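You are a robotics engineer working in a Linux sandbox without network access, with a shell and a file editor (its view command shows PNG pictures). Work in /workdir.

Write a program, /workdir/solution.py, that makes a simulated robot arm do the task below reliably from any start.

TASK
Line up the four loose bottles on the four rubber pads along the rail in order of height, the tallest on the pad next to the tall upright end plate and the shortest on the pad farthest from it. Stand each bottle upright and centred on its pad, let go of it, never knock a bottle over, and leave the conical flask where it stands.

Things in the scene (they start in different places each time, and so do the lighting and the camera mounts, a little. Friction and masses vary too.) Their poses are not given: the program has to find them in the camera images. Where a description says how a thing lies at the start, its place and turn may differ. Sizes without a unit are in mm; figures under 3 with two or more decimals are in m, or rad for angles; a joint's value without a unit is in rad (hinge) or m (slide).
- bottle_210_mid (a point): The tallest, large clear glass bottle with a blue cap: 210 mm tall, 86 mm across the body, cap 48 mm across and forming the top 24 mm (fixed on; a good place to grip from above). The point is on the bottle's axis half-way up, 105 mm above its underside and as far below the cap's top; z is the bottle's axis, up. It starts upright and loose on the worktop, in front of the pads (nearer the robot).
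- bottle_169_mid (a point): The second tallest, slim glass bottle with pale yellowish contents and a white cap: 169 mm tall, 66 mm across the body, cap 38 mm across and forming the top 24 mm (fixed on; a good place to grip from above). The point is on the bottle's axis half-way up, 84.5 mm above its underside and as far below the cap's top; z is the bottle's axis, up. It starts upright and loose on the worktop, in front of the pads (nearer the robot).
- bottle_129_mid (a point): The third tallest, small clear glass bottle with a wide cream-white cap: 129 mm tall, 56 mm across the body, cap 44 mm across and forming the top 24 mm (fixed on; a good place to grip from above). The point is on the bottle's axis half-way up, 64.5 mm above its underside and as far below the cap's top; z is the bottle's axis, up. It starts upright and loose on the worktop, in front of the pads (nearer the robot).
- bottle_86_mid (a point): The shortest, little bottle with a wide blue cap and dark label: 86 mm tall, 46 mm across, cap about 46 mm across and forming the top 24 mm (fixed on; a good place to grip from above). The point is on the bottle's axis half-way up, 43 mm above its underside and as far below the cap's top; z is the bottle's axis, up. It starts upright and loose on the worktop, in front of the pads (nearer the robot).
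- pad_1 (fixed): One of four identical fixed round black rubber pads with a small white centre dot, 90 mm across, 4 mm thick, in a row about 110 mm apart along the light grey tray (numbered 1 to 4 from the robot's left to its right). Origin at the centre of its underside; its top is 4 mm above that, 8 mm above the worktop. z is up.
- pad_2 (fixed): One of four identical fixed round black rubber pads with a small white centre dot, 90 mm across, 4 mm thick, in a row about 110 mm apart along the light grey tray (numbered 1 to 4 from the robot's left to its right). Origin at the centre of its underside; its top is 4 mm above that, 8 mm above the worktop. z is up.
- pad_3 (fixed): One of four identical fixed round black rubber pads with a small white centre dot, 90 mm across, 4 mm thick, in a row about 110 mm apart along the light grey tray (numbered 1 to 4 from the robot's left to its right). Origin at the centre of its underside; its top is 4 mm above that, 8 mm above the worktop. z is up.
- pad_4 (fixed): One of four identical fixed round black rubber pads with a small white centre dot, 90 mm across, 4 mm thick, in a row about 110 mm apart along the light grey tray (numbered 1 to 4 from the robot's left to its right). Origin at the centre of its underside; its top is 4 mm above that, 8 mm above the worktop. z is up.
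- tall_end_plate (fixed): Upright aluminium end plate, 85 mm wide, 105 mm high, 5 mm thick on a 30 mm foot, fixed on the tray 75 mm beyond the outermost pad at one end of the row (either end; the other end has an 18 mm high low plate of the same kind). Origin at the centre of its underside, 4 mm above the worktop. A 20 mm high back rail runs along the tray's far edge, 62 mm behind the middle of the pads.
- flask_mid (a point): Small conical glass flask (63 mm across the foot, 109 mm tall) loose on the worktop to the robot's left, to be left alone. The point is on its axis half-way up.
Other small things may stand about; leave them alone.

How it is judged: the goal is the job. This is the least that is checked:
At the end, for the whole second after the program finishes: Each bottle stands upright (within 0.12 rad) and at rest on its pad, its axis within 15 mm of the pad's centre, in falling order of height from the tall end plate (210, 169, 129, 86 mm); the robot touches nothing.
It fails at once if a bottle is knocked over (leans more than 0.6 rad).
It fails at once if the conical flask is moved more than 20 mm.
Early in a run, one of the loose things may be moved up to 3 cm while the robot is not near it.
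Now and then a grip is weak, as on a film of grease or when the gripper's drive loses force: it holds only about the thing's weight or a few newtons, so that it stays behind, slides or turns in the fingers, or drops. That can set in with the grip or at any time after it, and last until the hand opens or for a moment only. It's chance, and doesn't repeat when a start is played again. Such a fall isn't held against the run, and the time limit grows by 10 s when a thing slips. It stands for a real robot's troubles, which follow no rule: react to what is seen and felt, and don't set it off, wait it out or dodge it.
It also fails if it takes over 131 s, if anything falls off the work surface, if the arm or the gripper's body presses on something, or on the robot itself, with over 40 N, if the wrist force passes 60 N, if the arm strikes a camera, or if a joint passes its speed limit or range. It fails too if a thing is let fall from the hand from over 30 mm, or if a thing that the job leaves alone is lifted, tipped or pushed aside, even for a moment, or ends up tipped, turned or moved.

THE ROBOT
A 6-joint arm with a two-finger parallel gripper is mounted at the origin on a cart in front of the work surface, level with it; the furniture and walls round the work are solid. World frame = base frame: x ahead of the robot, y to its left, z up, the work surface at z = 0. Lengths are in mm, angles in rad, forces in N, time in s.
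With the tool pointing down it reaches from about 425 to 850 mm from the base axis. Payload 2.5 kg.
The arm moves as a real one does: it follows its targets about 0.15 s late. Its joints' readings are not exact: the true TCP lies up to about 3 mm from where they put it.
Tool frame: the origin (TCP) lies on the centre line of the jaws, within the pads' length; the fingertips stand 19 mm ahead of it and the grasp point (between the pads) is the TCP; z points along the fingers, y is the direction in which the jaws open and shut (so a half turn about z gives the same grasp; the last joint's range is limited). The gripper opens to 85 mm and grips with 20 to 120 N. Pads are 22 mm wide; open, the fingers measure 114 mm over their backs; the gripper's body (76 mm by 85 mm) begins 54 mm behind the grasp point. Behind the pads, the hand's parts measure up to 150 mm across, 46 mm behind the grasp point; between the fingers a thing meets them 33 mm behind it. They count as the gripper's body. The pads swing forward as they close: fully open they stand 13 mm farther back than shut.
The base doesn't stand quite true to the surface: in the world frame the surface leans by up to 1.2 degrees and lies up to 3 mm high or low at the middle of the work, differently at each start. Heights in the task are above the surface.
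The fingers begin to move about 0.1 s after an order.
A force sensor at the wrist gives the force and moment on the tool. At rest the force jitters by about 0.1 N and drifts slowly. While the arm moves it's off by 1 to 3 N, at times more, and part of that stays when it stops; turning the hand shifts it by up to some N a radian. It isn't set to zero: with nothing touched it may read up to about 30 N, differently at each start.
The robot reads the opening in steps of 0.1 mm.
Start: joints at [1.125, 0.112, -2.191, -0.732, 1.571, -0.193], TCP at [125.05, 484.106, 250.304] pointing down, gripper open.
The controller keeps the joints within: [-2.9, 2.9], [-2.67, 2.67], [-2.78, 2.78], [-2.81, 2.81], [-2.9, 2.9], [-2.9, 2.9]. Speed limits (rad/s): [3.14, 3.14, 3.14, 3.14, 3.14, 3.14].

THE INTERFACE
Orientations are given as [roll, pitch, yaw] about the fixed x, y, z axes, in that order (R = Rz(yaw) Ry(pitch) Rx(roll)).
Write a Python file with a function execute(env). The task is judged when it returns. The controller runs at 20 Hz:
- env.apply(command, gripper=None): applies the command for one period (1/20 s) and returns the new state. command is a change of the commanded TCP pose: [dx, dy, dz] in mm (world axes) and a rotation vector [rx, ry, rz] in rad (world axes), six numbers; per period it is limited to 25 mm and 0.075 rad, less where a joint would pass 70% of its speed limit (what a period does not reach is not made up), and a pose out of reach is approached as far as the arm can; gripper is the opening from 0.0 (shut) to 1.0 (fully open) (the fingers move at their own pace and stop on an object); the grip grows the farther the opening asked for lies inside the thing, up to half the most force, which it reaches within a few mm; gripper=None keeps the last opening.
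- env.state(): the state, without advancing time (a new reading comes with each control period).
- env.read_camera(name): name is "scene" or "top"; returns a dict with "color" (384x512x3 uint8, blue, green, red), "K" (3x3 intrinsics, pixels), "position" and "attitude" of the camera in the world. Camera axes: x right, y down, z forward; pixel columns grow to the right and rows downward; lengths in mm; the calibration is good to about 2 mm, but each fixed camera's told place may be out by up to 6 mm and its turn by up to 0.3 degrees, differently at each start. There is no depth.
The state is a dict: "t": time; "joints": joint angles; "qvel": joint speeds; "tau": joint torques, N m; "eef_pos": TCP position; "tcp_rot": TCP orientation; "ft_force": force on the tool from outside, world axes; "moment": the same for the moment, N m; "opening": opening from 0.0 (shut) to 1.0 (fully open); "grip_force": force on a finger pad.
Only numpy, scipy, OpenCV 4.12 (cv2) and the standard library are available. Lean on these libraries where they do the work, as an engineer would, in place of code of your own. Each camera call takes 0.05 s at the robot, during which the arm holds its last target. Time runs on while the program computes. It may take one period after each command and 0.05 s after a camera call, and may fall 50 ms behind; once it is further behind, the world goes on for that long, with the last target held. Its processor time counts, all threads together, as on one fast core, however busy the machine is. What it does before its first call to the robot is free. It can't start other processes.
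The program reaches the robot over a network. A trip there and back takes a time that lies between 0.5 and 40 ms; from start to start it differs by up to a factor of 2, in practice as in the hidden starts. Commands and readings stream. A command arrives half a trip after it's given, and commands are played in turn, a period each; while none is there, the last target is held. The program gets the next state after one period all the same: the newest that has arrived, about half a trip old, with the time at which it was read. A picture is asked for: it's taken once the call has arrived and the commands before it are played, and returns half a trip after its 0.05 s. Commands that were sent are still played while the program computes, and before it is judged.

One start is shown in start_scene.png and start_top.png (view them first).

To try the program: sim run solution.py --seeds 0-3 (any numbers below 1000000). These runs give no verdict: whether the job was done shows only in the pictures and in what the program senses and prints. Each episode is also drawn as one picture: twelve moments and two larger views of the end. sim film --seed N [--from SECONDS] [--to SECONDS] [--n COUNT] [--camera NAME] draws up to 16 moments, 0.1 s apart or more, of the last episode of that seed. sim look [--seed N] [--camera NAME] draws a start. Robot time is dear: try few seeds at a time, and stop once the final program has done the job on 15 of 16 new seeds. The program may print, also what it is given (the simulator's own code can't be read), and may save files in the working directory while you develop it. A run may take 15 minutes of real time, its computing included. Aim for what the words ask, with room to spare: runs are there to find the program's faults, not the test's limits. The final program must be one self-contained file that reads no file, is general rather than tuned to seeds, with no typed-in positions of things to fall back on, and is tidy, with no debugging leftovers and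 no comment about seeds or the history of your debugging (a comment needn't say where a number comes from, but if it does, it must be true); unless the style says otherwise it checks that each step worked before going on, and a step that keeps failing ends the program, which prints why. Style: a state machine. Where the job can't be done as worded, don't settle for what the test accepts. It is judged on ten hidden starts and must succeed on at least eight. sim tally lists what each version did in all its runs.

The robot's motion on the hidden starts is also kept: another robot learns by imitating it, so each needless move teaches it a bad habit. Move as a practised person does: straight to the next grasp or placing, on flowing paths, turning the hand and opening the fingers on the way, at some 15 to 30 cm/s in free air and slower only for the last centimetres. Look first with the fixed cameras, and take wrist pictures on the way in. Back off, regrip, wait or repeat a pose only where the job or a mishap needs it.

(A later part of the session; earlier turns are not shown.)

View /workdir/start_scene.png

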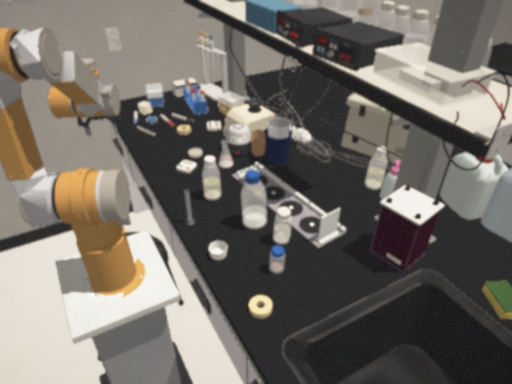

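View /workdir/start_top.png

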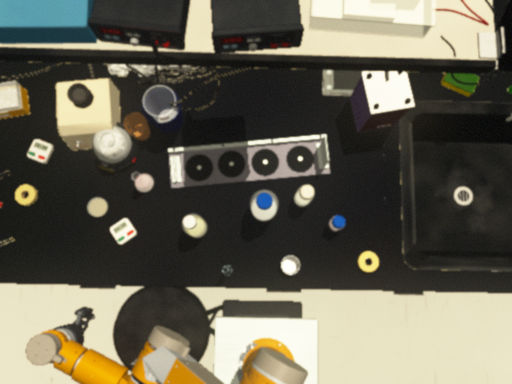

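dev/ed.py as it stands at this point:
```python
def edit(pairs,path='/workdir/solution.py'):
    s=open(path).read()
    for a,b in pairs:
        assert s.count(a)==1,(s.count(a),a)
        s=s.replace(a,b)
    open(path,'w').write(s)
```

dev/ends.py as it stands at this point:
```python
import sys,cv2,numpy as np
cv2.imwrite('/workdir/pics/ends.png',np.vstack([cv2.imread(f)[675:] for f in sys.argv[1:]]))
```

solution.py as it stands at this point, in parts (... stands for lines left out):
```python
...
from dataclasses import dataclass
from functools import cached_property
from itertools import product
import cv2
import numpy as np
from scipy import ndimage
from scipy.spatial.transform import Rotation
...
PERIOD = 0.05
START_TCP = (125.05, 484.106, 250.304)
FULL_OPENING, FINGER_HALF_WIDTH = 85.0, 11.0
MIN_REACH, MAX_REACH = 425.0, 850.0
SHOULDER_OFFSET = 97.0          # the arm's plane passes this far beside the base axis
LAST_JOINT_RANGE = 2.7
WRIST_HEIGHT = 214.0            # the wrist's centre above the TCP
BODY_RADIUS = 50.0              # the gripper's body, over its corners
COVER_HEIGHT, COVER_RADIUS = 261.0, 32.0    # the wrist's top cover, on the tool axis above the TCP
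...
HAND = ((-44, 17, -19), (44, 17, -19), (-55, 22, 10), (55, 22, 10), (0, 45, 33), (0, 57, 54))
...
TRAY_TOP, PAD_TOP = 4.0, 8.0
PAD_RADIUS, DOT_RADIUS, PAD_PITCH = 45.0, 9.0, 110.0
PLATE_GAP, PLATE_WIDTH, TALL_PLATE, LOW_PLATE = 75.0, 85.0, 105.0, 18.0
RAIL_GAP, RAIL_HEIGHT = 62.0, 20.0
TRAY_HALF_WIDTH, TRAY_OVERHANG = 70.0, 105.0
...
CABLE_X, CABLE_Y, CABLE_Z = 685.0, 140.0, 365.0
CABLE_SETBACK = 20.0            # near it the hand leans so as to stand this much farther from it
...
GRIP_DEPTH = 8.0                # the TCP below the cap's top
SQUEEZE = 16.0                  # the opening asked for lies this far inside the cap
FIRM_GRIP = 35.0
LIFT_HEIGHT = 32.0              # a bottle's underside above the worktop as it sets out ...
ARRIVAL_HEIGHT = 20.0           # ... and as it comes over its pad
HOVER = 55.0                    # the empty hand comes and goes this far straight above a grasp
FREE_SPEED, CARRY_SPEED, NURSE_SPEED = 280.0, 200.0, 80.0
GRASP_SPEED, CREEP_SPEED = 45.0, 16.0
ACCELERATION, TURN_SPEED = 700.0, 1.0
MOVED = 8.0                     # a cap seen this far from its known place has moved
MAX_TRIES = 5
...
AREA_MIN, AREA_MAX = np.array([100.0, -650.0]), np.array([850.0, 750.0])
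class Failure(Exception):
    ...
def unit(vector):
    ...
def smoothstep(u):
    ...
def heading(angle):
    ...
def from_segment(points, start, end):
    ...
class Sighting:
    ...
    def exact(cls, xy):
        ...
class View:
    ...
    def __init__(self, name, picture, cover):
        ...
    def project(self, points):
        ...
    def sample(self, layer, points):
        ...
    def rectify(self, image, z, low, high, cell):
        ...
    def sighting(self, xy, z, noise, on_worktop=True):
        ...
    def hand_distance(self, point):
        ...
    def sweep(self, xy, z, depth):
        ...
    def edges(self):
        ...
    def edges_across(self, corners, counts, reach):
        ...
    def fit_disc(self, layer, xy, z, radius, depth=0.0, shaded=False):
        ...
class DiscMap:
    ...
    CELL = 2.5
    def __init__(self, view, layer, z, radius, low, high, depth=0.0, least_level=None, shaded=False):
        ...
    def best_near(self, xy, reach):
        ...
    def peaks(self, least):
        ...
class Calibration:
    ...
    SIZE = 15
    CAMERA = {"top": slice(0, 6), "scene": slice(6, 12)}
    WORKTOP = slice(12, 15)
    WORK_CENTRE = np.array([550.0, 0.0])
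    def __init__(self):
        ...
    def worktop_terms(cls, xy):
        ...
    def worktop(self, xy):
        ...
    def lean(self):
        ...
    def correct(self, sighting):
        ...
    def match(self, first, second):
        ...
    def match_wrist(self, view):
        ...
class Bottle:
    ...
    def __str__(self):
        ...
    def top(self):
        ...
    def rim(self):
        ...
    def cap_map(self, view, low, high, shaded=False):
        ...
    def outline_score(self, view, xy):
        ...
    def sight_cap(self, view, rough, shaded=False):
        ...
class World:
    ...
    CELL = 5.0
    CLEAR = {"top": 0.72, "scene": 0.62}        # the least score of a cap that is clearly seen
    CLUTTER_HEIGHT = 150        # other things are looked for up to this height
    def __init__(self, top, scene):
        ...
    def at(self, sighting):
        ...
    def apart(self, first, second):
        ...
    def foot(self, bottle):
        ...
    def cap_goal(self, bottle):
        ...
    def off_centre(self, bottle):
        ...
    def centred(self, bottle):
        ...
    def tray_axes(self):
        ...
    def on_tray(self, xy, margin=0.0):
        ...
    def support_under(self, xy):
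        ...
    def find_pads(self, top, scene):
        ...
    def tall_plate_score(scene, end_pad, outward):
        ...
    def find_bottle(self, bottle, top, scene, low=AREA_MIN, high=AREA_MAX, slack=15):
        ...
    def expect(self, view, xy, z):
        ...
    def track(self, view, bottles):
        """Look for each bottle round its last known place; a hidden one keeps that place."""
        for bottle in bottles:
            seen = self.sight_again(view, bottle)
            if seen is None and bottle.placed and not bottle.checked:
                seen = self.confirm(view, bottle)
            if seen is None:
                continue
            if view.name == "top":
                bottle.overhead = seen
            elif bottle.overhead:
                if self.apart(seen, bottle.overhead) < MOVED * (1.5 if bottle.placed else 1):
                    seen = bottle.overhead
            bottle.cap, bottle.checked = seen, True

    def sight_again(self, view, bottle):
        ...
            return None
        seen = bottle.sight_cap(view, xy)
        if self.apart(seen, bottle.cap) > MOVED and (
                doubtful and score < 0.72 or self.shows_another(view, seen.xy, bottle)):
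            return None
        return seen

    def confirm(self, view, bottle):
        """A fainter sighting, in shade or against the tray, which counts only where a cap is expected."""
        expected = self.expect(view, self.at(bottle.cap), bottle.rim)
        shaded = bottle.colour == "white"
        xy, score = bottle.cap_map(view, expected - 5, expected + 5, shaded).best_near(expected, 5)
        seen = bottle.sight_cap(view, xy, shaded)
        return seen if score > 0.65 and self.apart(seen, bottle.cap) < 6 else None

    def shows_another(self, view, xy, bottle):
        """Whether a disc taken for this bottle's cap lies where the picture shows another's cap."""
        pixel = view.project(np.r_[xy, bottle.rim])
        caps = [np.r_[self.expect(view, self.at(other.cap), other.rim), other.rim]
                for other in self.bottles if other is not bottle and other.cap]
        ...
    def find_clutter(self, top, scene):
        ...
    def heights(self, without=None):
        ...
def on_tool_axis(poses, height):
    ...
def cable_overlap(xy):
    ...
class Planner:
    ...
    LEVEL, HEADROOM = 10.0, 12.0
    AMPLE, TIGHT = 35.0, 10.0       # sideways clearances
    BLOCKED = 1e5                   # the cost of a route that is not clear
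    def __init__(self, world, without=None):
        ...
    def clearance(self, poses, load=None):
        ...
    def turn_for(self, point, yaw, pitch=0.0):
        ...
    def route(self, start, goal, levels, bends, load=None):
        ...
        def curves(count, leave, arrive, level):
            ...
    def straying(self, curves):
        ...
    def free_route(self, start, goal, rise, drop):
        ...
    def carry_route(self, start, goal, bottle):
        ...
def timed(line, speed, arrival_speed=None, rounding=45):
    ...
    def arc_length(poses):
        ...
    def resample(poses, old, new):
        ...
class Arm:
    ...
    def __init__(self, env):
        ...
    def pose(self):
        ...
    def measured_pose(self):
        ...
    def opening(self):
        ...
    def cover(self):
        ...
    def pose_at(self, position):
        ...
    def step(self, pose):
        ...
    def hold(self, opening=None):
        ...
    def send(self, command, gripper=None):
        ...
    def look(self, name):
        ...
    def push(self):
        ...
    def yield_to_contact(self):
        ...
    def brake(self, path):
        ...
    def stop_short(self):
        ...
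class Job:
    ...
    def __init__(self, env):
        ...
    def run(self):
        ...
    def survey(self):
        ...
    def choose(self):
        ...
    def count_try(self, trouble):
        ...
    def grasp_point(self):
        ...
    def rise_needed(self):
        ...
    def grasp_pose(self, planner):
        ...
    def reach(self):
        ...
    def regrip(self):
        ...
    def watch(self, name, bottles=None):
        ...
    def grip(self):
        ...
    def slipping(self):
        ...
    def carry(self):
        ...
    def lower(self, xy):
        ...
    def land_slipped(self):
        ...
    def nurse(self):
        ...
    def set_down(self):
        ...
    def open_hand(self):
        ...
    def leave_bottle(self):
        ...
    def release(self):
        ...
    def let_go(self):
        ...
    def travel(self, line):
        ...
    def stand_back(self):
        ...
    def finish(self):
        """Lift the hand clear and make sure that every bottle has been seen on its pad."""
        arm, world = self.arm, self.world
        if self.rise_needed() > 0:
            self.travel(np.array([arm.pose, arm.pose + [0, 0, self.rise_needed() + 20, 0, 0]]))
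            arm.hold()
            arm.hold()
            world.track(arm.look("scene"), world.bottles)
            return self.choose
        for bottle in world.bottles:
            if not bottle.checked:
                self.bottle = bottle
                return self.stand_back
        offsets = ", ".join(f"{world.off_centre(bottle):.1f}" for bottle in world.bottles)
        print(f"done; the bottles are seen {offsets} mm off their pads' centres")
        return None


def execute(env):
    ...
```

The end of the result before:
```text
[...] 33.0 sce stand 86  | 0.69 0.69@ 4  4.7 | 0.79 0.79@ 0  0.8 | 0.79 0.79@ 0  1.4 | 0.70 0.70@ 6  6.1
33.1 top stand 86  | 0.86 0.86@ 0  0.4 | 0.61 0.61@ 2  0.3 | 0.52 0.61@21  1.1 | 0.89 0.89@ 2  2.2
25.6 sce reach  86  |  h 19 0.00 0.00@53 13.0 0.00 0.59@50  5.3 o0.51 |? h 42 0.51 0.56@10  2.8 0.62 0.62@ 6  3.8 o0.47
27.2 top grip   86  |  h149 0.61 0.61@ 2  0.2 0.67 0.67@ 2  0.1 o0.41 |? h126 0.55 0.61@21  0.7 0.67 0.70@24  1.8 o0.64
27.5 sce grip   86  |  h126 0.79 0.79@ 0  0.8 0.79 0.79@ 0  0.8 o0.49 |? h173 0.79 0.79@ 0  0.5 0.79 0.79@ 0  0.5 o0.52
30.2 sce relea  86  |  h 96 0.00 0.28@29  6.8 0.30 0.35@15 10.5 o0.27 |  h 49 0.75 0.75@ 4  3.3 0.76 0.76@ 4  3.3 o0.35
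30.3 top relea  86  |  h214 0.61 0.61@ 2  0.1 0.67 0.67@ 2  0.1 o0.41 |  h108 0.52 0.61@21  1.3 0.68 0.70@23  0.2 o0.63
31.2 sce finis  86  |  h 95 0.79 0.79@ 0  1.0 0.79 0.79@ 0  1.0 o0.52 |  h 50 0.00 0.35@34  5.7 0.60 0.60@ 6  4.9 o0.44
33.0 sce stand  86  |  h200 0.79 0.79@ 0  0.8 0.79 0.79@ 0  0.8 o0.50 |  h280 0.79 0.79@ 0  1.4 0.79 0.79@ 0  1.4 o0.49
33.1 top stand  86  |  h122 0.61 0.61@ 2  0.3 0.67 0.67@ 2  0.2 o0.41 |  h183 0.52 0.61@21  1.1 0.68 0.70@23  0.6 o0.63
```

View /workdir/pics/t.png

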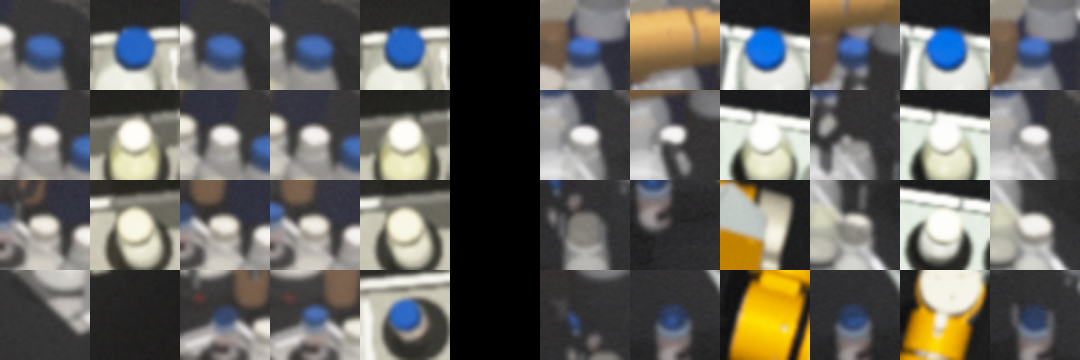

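```bash
cd /workdir/dev && python3 - <<'E'
from ed import edit
edit([
('''            if seen is None and bottle.placed and not bottle.checked:
                seen = self.confirm(view, bottle)
            if seen is None:
                continue
''','''            if seen is None:
                if bottle.placed and not bottle.tries and not bottle.checked:
                    bottle.checked = self.glimpse(view, bottle)     # enough after a smooth placing
                continue
'''),
('''    def confirm(self, view, bottle):
        """A fainter sighting, in shade or against the tray, which counts only where a cap is expected."""
        expected = self.expect(view, self.at(bottle.cap), bottle.rim)
        shaded = bottle.colour == "white"
        xy, score = bottle.cap_map(view, expected - 5, expected + 5, shaded).best_near(expected, 5)
        seen = bottle.sight_cap(view, xy, shaded)
        return seen if score > 0.65 and self.apart(seen, bottle.cap) < 6 else None
''','''    def glimpse(self, view, bottle):
        """Whether a cap shows, if only faintly in shade or against the tray, just where it was left."""
        expected = self.expect(view, self.at(bottle.cap), bottle.rim)
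        white = bottle.colour == "white"
        _, score = bottle.cap_map(view, expected - 5, expected + 5, shaded=white).best_near(expected, 5)
        return score > (0.65 if white else 0.5)
'''),
('''print(f"done; the bottles are seen {offsets} mm off their pads' centres")''','''print(f"done; the bottles stand an estimated {offsets} mm off their pads' centres")'''),
])
E
cd /workdir && sim run solution.py --seeds 310-313 | tee /tmp/o; python3 dev/ends.py $(grep -o '/workdir/pics/film[^ ]*png' /tmp/o)
```

View /workdir/pics/ends.png

```text
seed 310: ran (34.3 s, 0.45 s of it while the program computed)
  peaks (forces smoothed over 0.04 s; joint_speed as a share of its limit): {'wrist_N': 14.86, 'joint_speed': 0.31}
  printed:
    the 210 mm bottle has moved 29 mm
    the 86 mm bottle: it slipped (t = 26.2 s)
    done; the bottles stand an estimated 2.2, 4.4, 1.3, 3.9 mm off their pads' centres
seed 311: ran (29.04 s, 0.46 s of it while the program computed)
  peaks (forces smoothed over 0.04 s; joint_speed as a share of its limit): {'wrist_N': 23.54, 'joint_speed': 0.34}
  printed:
    done; the bottles stand an estimated 3.2, 1.5, 5.1, 2.2 mm off their pads' centres
seed 312: ran (28.52 s, 0.47 s of it while the program computed)
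  peaks (forces smoothed over 0.04 s; joint_speed as a share of its limit): {'wrist_N': 12.23, 'joint_speed': 0.32}
  printed:
    done; the bottles stand an estimated 1.6, 4.0, 2.0, 5.9 mm off their pads' centres
seed 313: ran (24.97 s, 0.47 s of it while the program computed)
  peaks (forces smoothed over 0.04 s; joint_speed as a share of its limit): {'wrist_N': 17.95, 'joint_speed': 0.32}
  printed:
    done; the bottles stand an estimated 3.9, 3.6, 2.5, 2.8 mm off their pads' centres
seed 310 drawn, picture: /workdir/pics/film_110_310.png
seed 311 drawn, picture: /workdir/pics/film_110_311.png
seed 312 drawn, picture: /workdir/pics/film_110_312.png
seed 313 drawn, picture: /workdir/pics/film_110_313.png
4 run
```

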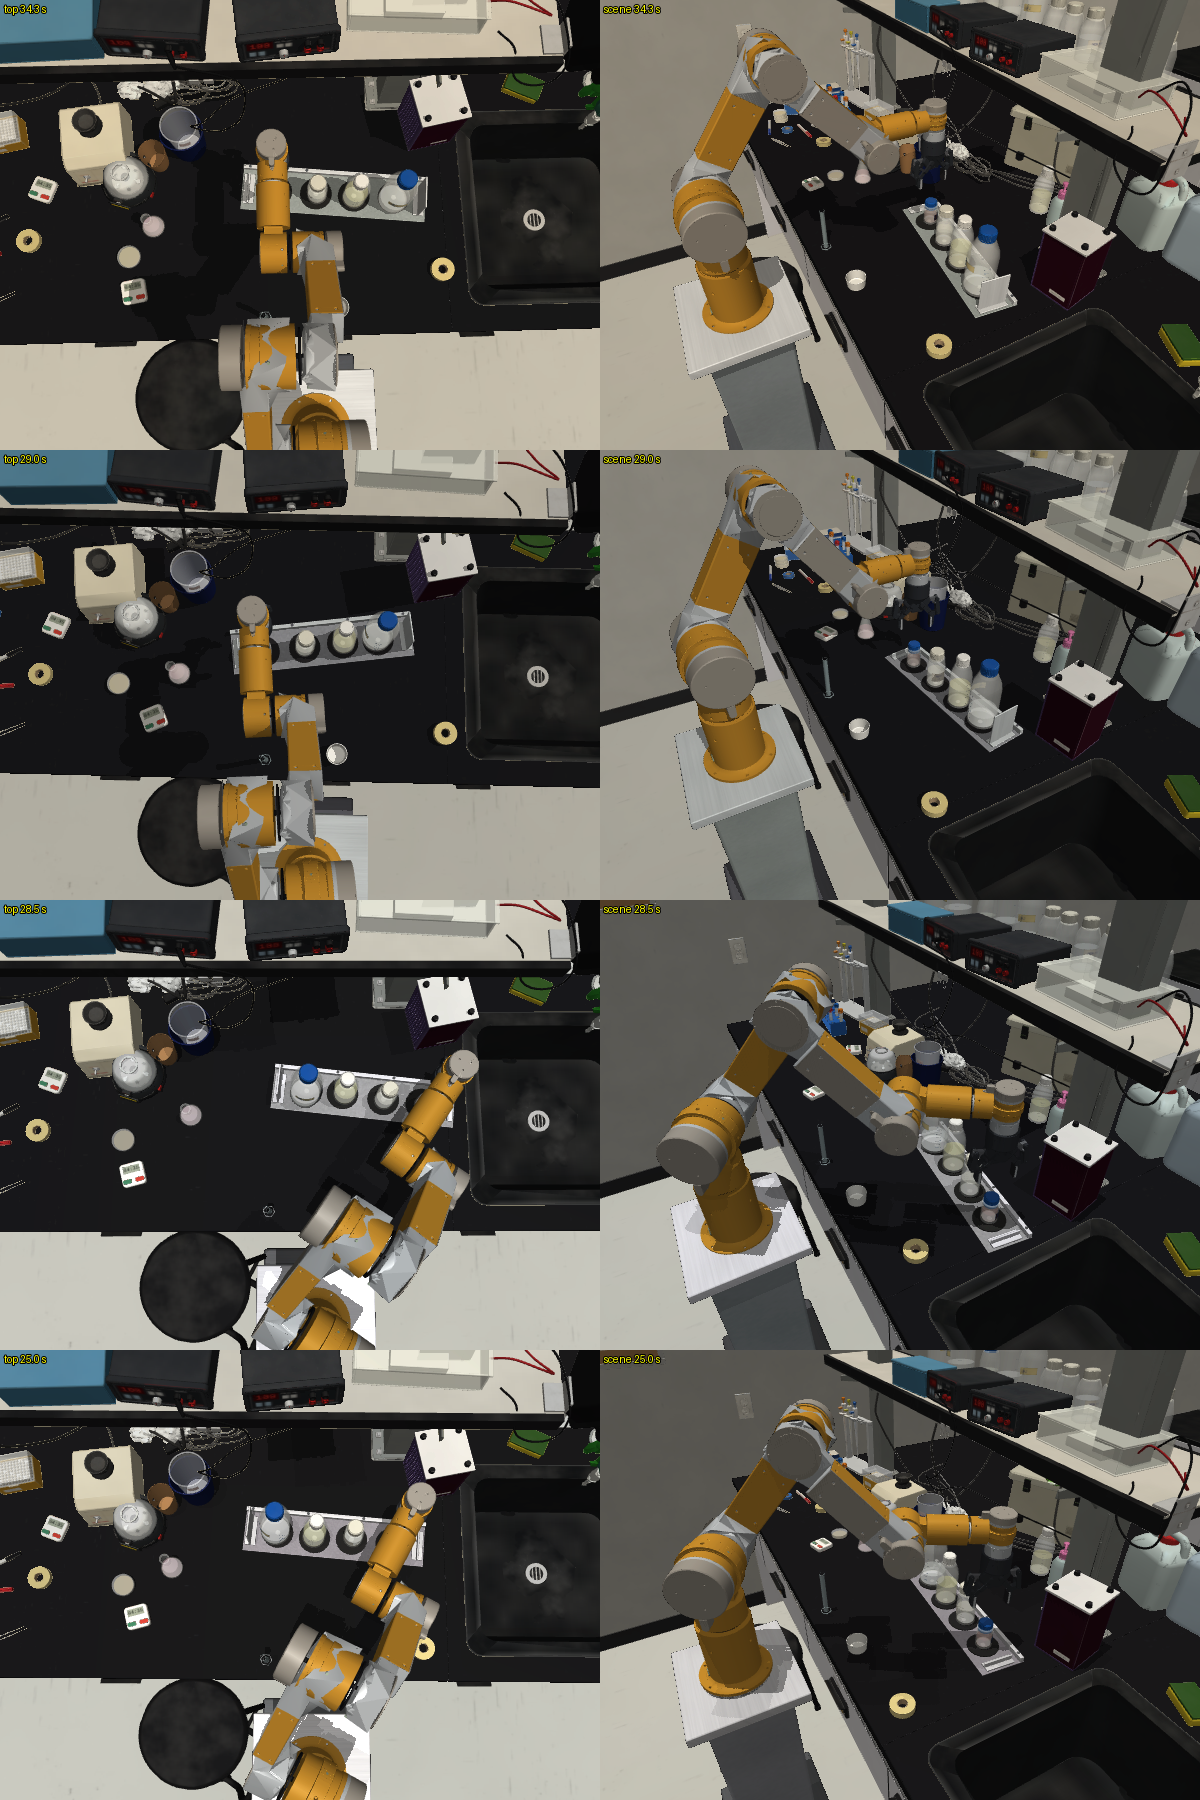

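```bash
cd /workdir && sim run solution.py --seeds 314-317 | tee /tmp/o; python3 dev/ends.py $(grep -o '/workdir/pics/film[^ ]*png' /tmp/o)
```

View /workdir/pics/ends.png

```text
seed 314: ran (30.4 s, 0.48 s of it while the program computed)
  peaks (forces smoothed over 0.04 s; joint_speed as a share of its limit): {'wrist_N': 27.24, 'joint_speed': 0.3}
  printed:
    done; the bottles stand an estimated 3.6, 4.9, 1.2, 1.1 mm off their pads' centres
seed 315: ran (26.87 s, 0.47 s of it while the program computed)
  peaks (forces smoothed over 0.04 s; joint_speed as a share of its limit): {'wrist_N': 14.84, 'joint_speed': 0.33}
  printed:
    the 210 mm bottle has moved 27 mm
    done; the bottles stand an estimated 0.8, 4.0, 1.5, 3.3 mm off their pads' centres
seed 316: ran (32.02 s, 0.48 s of it while the program computed)
  peaks (forces smoothed over 0.04 s; joint_speed as a share of its limit): {'wrist_N': 29.35, 'joint_speed': 0.24}
  printed:
    done; the bottles stand an estimated 5.7, 3.3, 1.4, 4.5 mm off their pads' centres
seed 317: ran (34.68 s, 0.49 s of it while the program computed)
  peaks (forces smoothed over 0.04 s; joint_speed as a share of its limit): {'wrist_N': 21.09, 'joint_speed': 0.42}
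  printed:
    the 210 mm bottle: it slipped (t = 5.3 s)
    done; the bottles stand an estimated 5.9, 3.5, 2.4, 1.6 mm off their pads' centres
seed 314 drawn, picture: /workdir/pics/film_114_314.png
seed 315 drawn, picture: /workdir/pics/film_114_315.png
seed 316 drawn, picture: /workdir/pics/film_114_316.png
seed 317 drawn, picture: /workdir/pics/film_114_317.png
4 run
```

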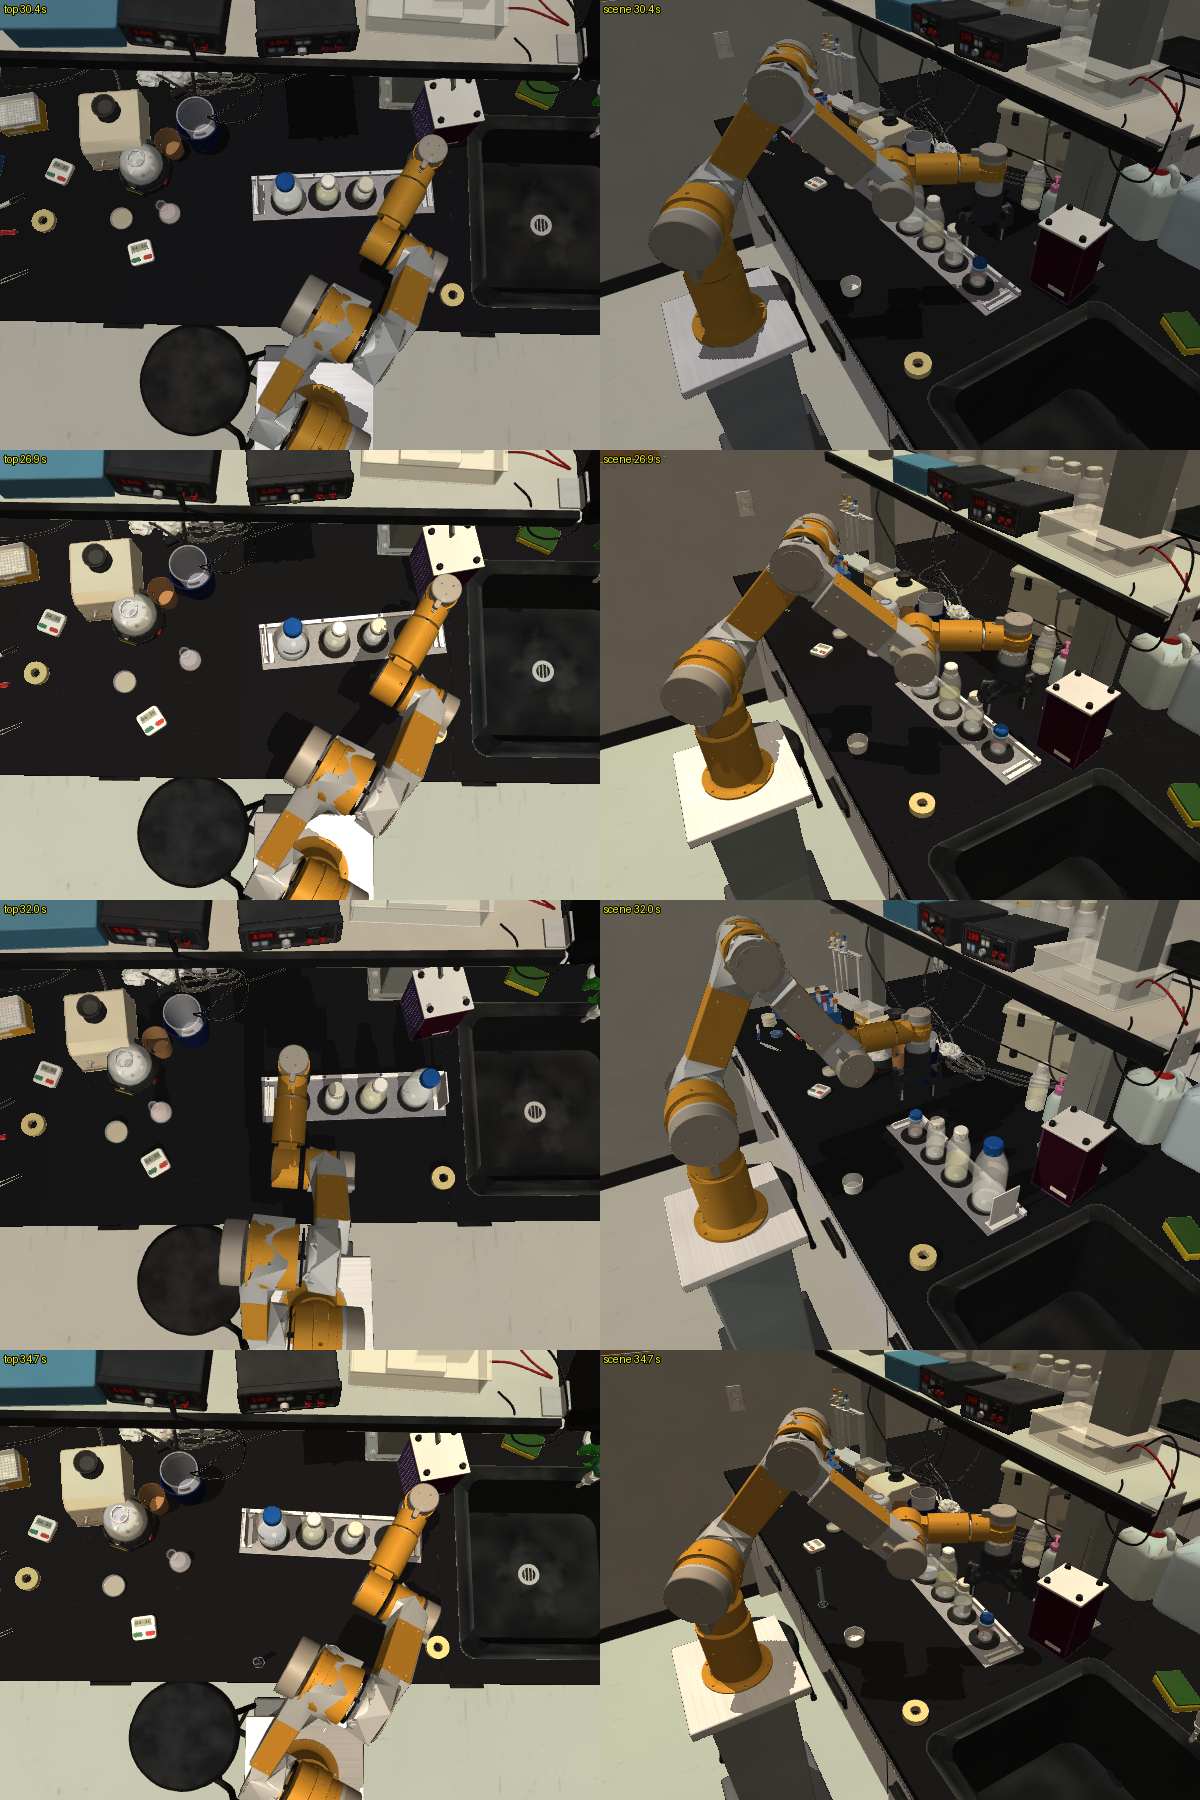

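```bash
cd /workdir && sim run solution.py --seeds 318-321 | tee /tmp/o; python3 dev/ends.py $(grep -o '/workdir/pics/film[^ ]*png' /tmp/o)
```

View /workdir/pics/ends.png

```text
seed 318: ran (25.34 s, 0.46 s of it while the program computed)
  peaks (forces smoothed over 0.04 s; joint_speed as a share of its limit): {'wrist_N': 15.47, 'joint_speed': 0.3}
  printed:
    done; the bottles stand an estimated 2.4, 1.8, 0.2, 0.4 mm off their pads' centres
seed 319: ran (31.42 s, 0.46 s of it while the program computed)
  peaks (forces smoothed over 0.04 s; joint_speed as a share of its limit): {'wrist_N': 12.78, 'joint_speed': 0.3}
  printed:
    done; the bottles stand an estimated 7.7, 2.5, 3.4, 0.4 mm off their pads' centres
seed 320: ran (29.51 s, 0.47 s of it while the program computed)
  peaks (forces smoothed over 0.04 s; joint_speed as a share of its limit): {'wrist_N': 15.92, 'joint_speed': 0.34}
  printed:
    done; the bottles stand an estimated 4.2, 7.7, 2.6, 4.5 mm off their pads' centres
seed 321: ran (29.38 s, 0.48 s of it while the program computed)
  peaks (forces smoothed over 0.04 s; joint_speed as a share of its limit): {'wrist_N': 20.76, 'joint_speed': 0.24}
  printed:
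    done; the bottles stand an estimated 7.0, 3.2, 0.7, 2.8 mm off their pads' centres
seed 318 drawn, picture: /workdir/pics/film_118_318.png
seed 319 drawn, picture: /workdir/pics/film_118_319.png
seed 320 drawn, picture: /workdir/pics/film_118_320.png
seed 321 drawn, picture: /workdir/pics/film_118_321.png
4 run
```

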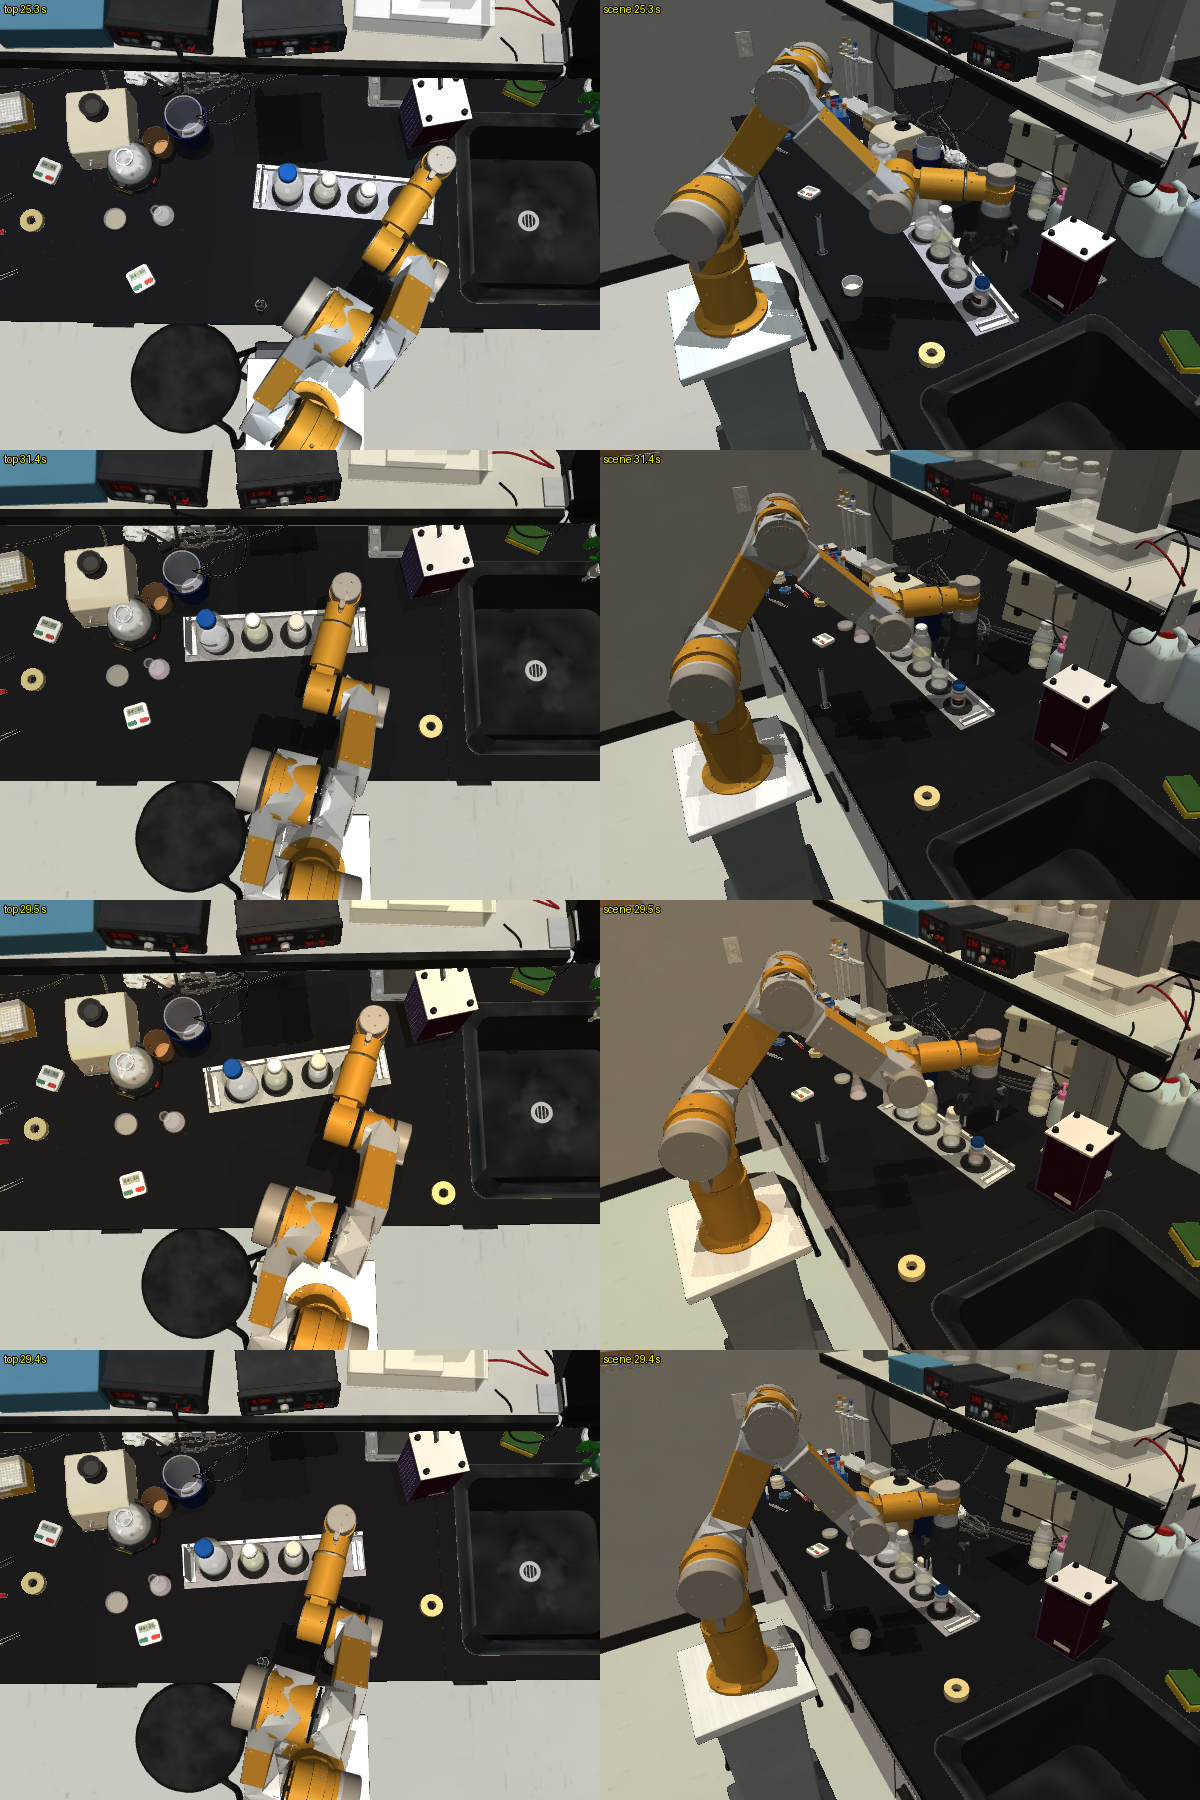

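```bash
cd /workdir && sim run solution.py --seeds 322-325 | tee /tmp/o; python3 dev/ends.py $(grep -o '/workdir/pics/film[^ ]*png' /tmp/o); sim tally
```

View /workdir/pics/ends.png

```text
seed 322: ran (32.06 s, 0.51 s of it while the program computed)
  peaks (forces smoothed over 0.04 s; joint_speed as a share of its limit): {'wrist_N': 18.64, 'joint_speed': 0.29}
  printed:
    done; the bottles stand an estimated 4.5, 2.2, 7.8, 2.0 mm off their pads' centres
seed 323: ran (27.3 s, 0.48 s of it while the program computed)
  peaks (forces smoothed over 0.04 s; joint_speed as a share of its limit): {'wrist_N': 20.97, 'joint_speed': 0.3}
  printed:
    the 210 mm bottle has moved 16 mm
    done; the bottles stand an estimated 4.3, 4.2, 2.1, 1.9 mm off their pads' centres
seed 324: ran (29.92 s, 0.45 s of it while the program computed)
  peaks (forces smoothed over 0.04 s; joint_speed as a share of its limit): {'wrist_N': 13.61, 'joint_speed': 0.34}
  printed:
    done; the bottles stand an estimated 7.2, 1.2, 1.7, 3.4 mm off their pads' centres
seed 325: ran (30.31 s, 0.57 s of it while the program computed)
  peaks (forces smoothed over 0.04 s; joint_speed as a share of its limit): {'wrist_N': 17.51, 'joint_speed': 0.33}
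  printed:
    the 86 mm bottle: it slipped (t = 23.9 s)
    done; the bottles stand an estimated 1.0, 2.6, 0.9, 4.3 mm off their pads' centres
seed 322 drawn, picture: /workdir/pics/film_122_322.png
seed 323 drawn, picture: /workdir/pics/film_122_323.png
seed 324 drawn, picture: /workdir/pics/film_122_324.png
seed 325 drawn, picture: /workdir/pics/film_122_325.png
4 run
versions 1-4: 63 runs
version 5, dev/logged.py: 3 runs, on seeds 0-2; peak wrist force 35 N, highest fall 0 mm, largest shift of a thing to be left alone 0 mm
version 6, dev/logged.py: 3 runs, on seeds 1-3; peak wrist force 15 N, highest fall 0 mm, largest shift of a thing to be left alone 0 mm
version 7, dev/logged.py: 4 runs, on seeds 3-6; peak wrist force 25 N, highest fall 0 mm, largest shift of a thing to be left alone 0 mm
version 8, dev/logged.py: 2 runs, on seeds 7-8; peak wrist force 15 N, highest fall 184 mm, largest shift of a thing to be left alone 46 mm
version 9, dev/logged.py: 2 runs, on seeds 7-8; peak wrist force 26 N, highest fall 36 mm, largest shift of a thing to be left alone 0 mm
version 10, dev/logged.py: 2 runs, on seeds 7-8; peak wrist force 35 N, highest fall 37 mm, largest shift of a thing to be left alone 0 mm
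version 11, dev/logged.py: 2 runs, on seeds 7-8; peak wrist force 17 N, highest fall 15 mm, largest shift of a thing to be left alone 0 mm
version 12, solution.py: 12 runs, on seeds 100-111; peak wrist force 43 N, highest fall 0 mm, largest shift of a thing to be left alone 0 mm
version 13, dev/logged.py: 3 runs, on seeds 109-111; peak wrist force 42 N, highest fall 0 mm, largest shift of a thing to be left alone 0 mm
version 14, solution.py: 8 runs, on seeds 110-111,300-305; peak wrist force 20 N, highest fall 0 mm, largest shift of a thing to be left alone 0 mm
version 15, dev/logged.py: 2 runs, on seeds 304-305; peak wrist force 22 N, highest fall 0 mm, largest shift of a thing to be left alone 0 mm
version 16, solution.py as it stands: 16 runs, on seeds 310-325; peak wrist force 29 N, highest fall 0 mm, largest shift of a thing to be left alone 0 mm
```

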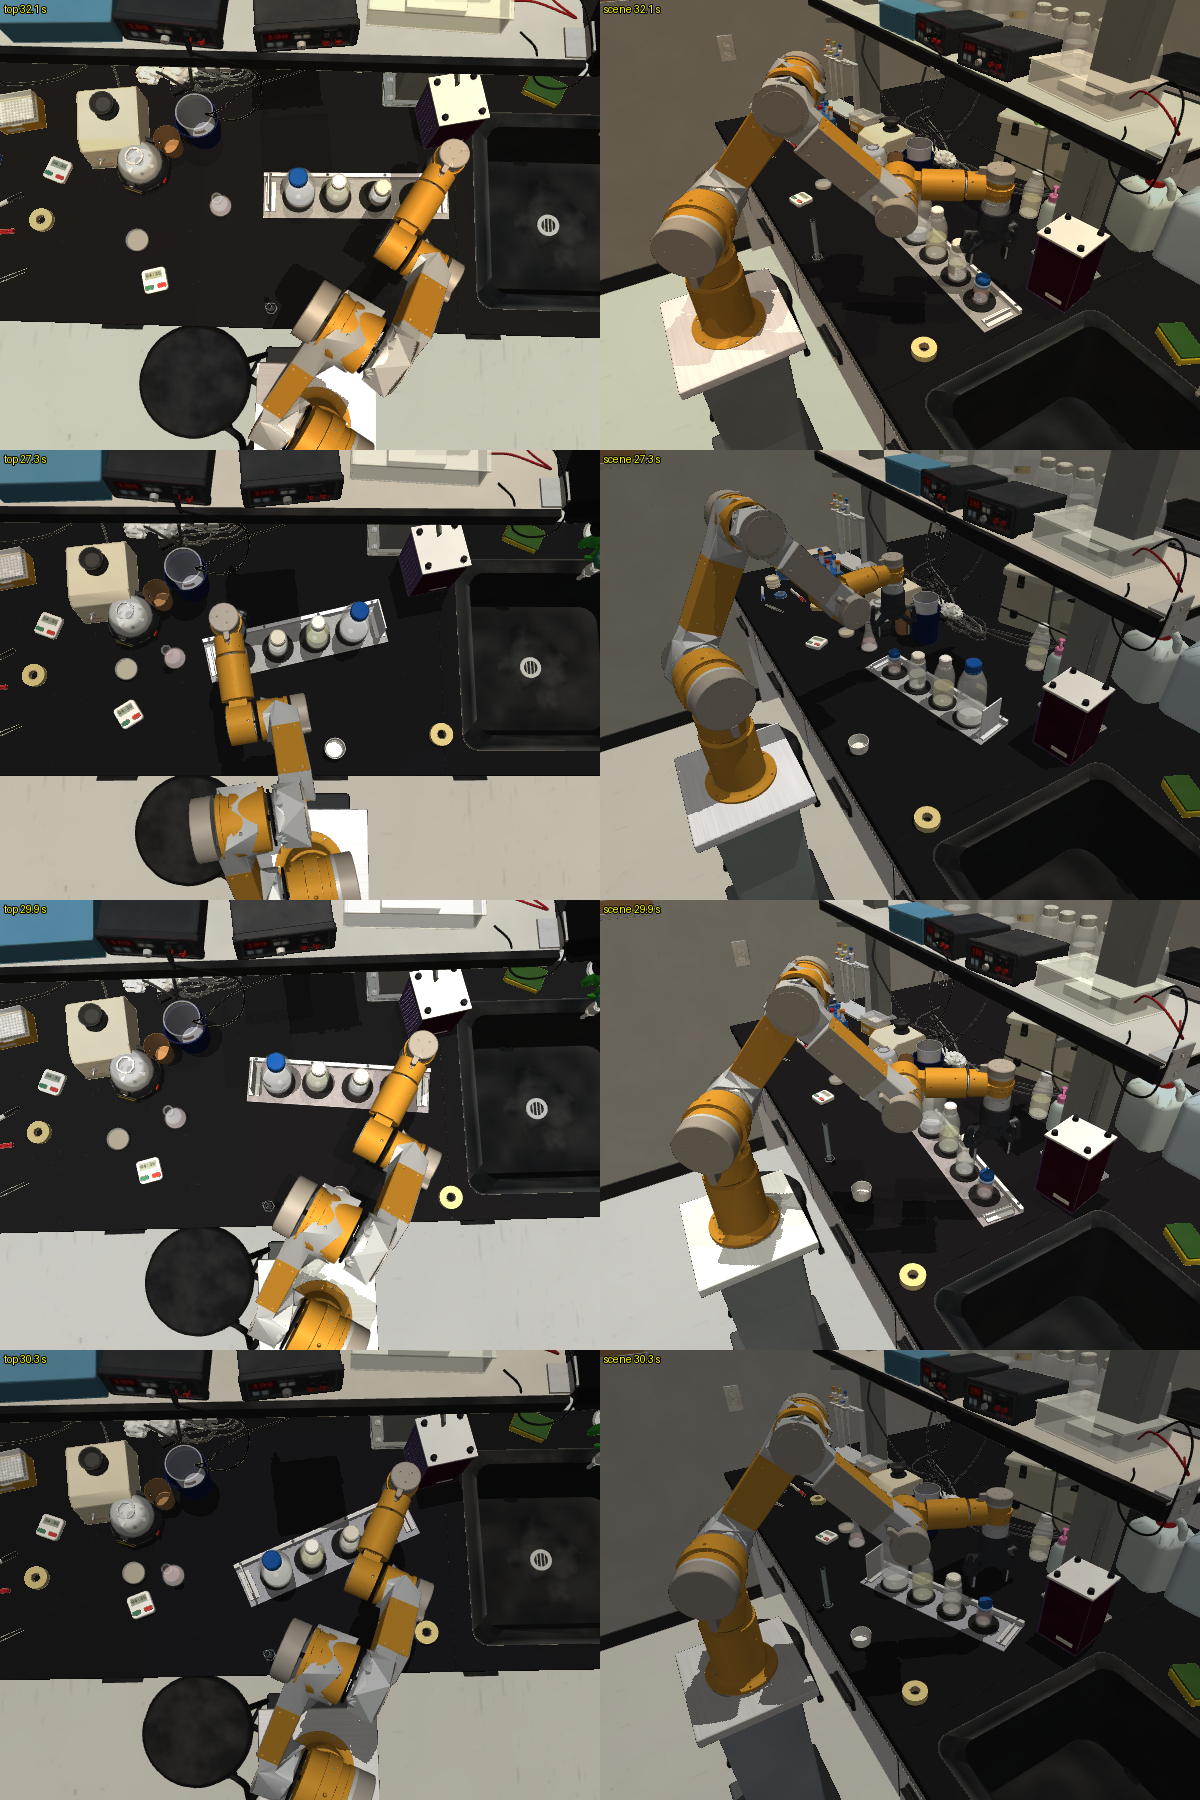

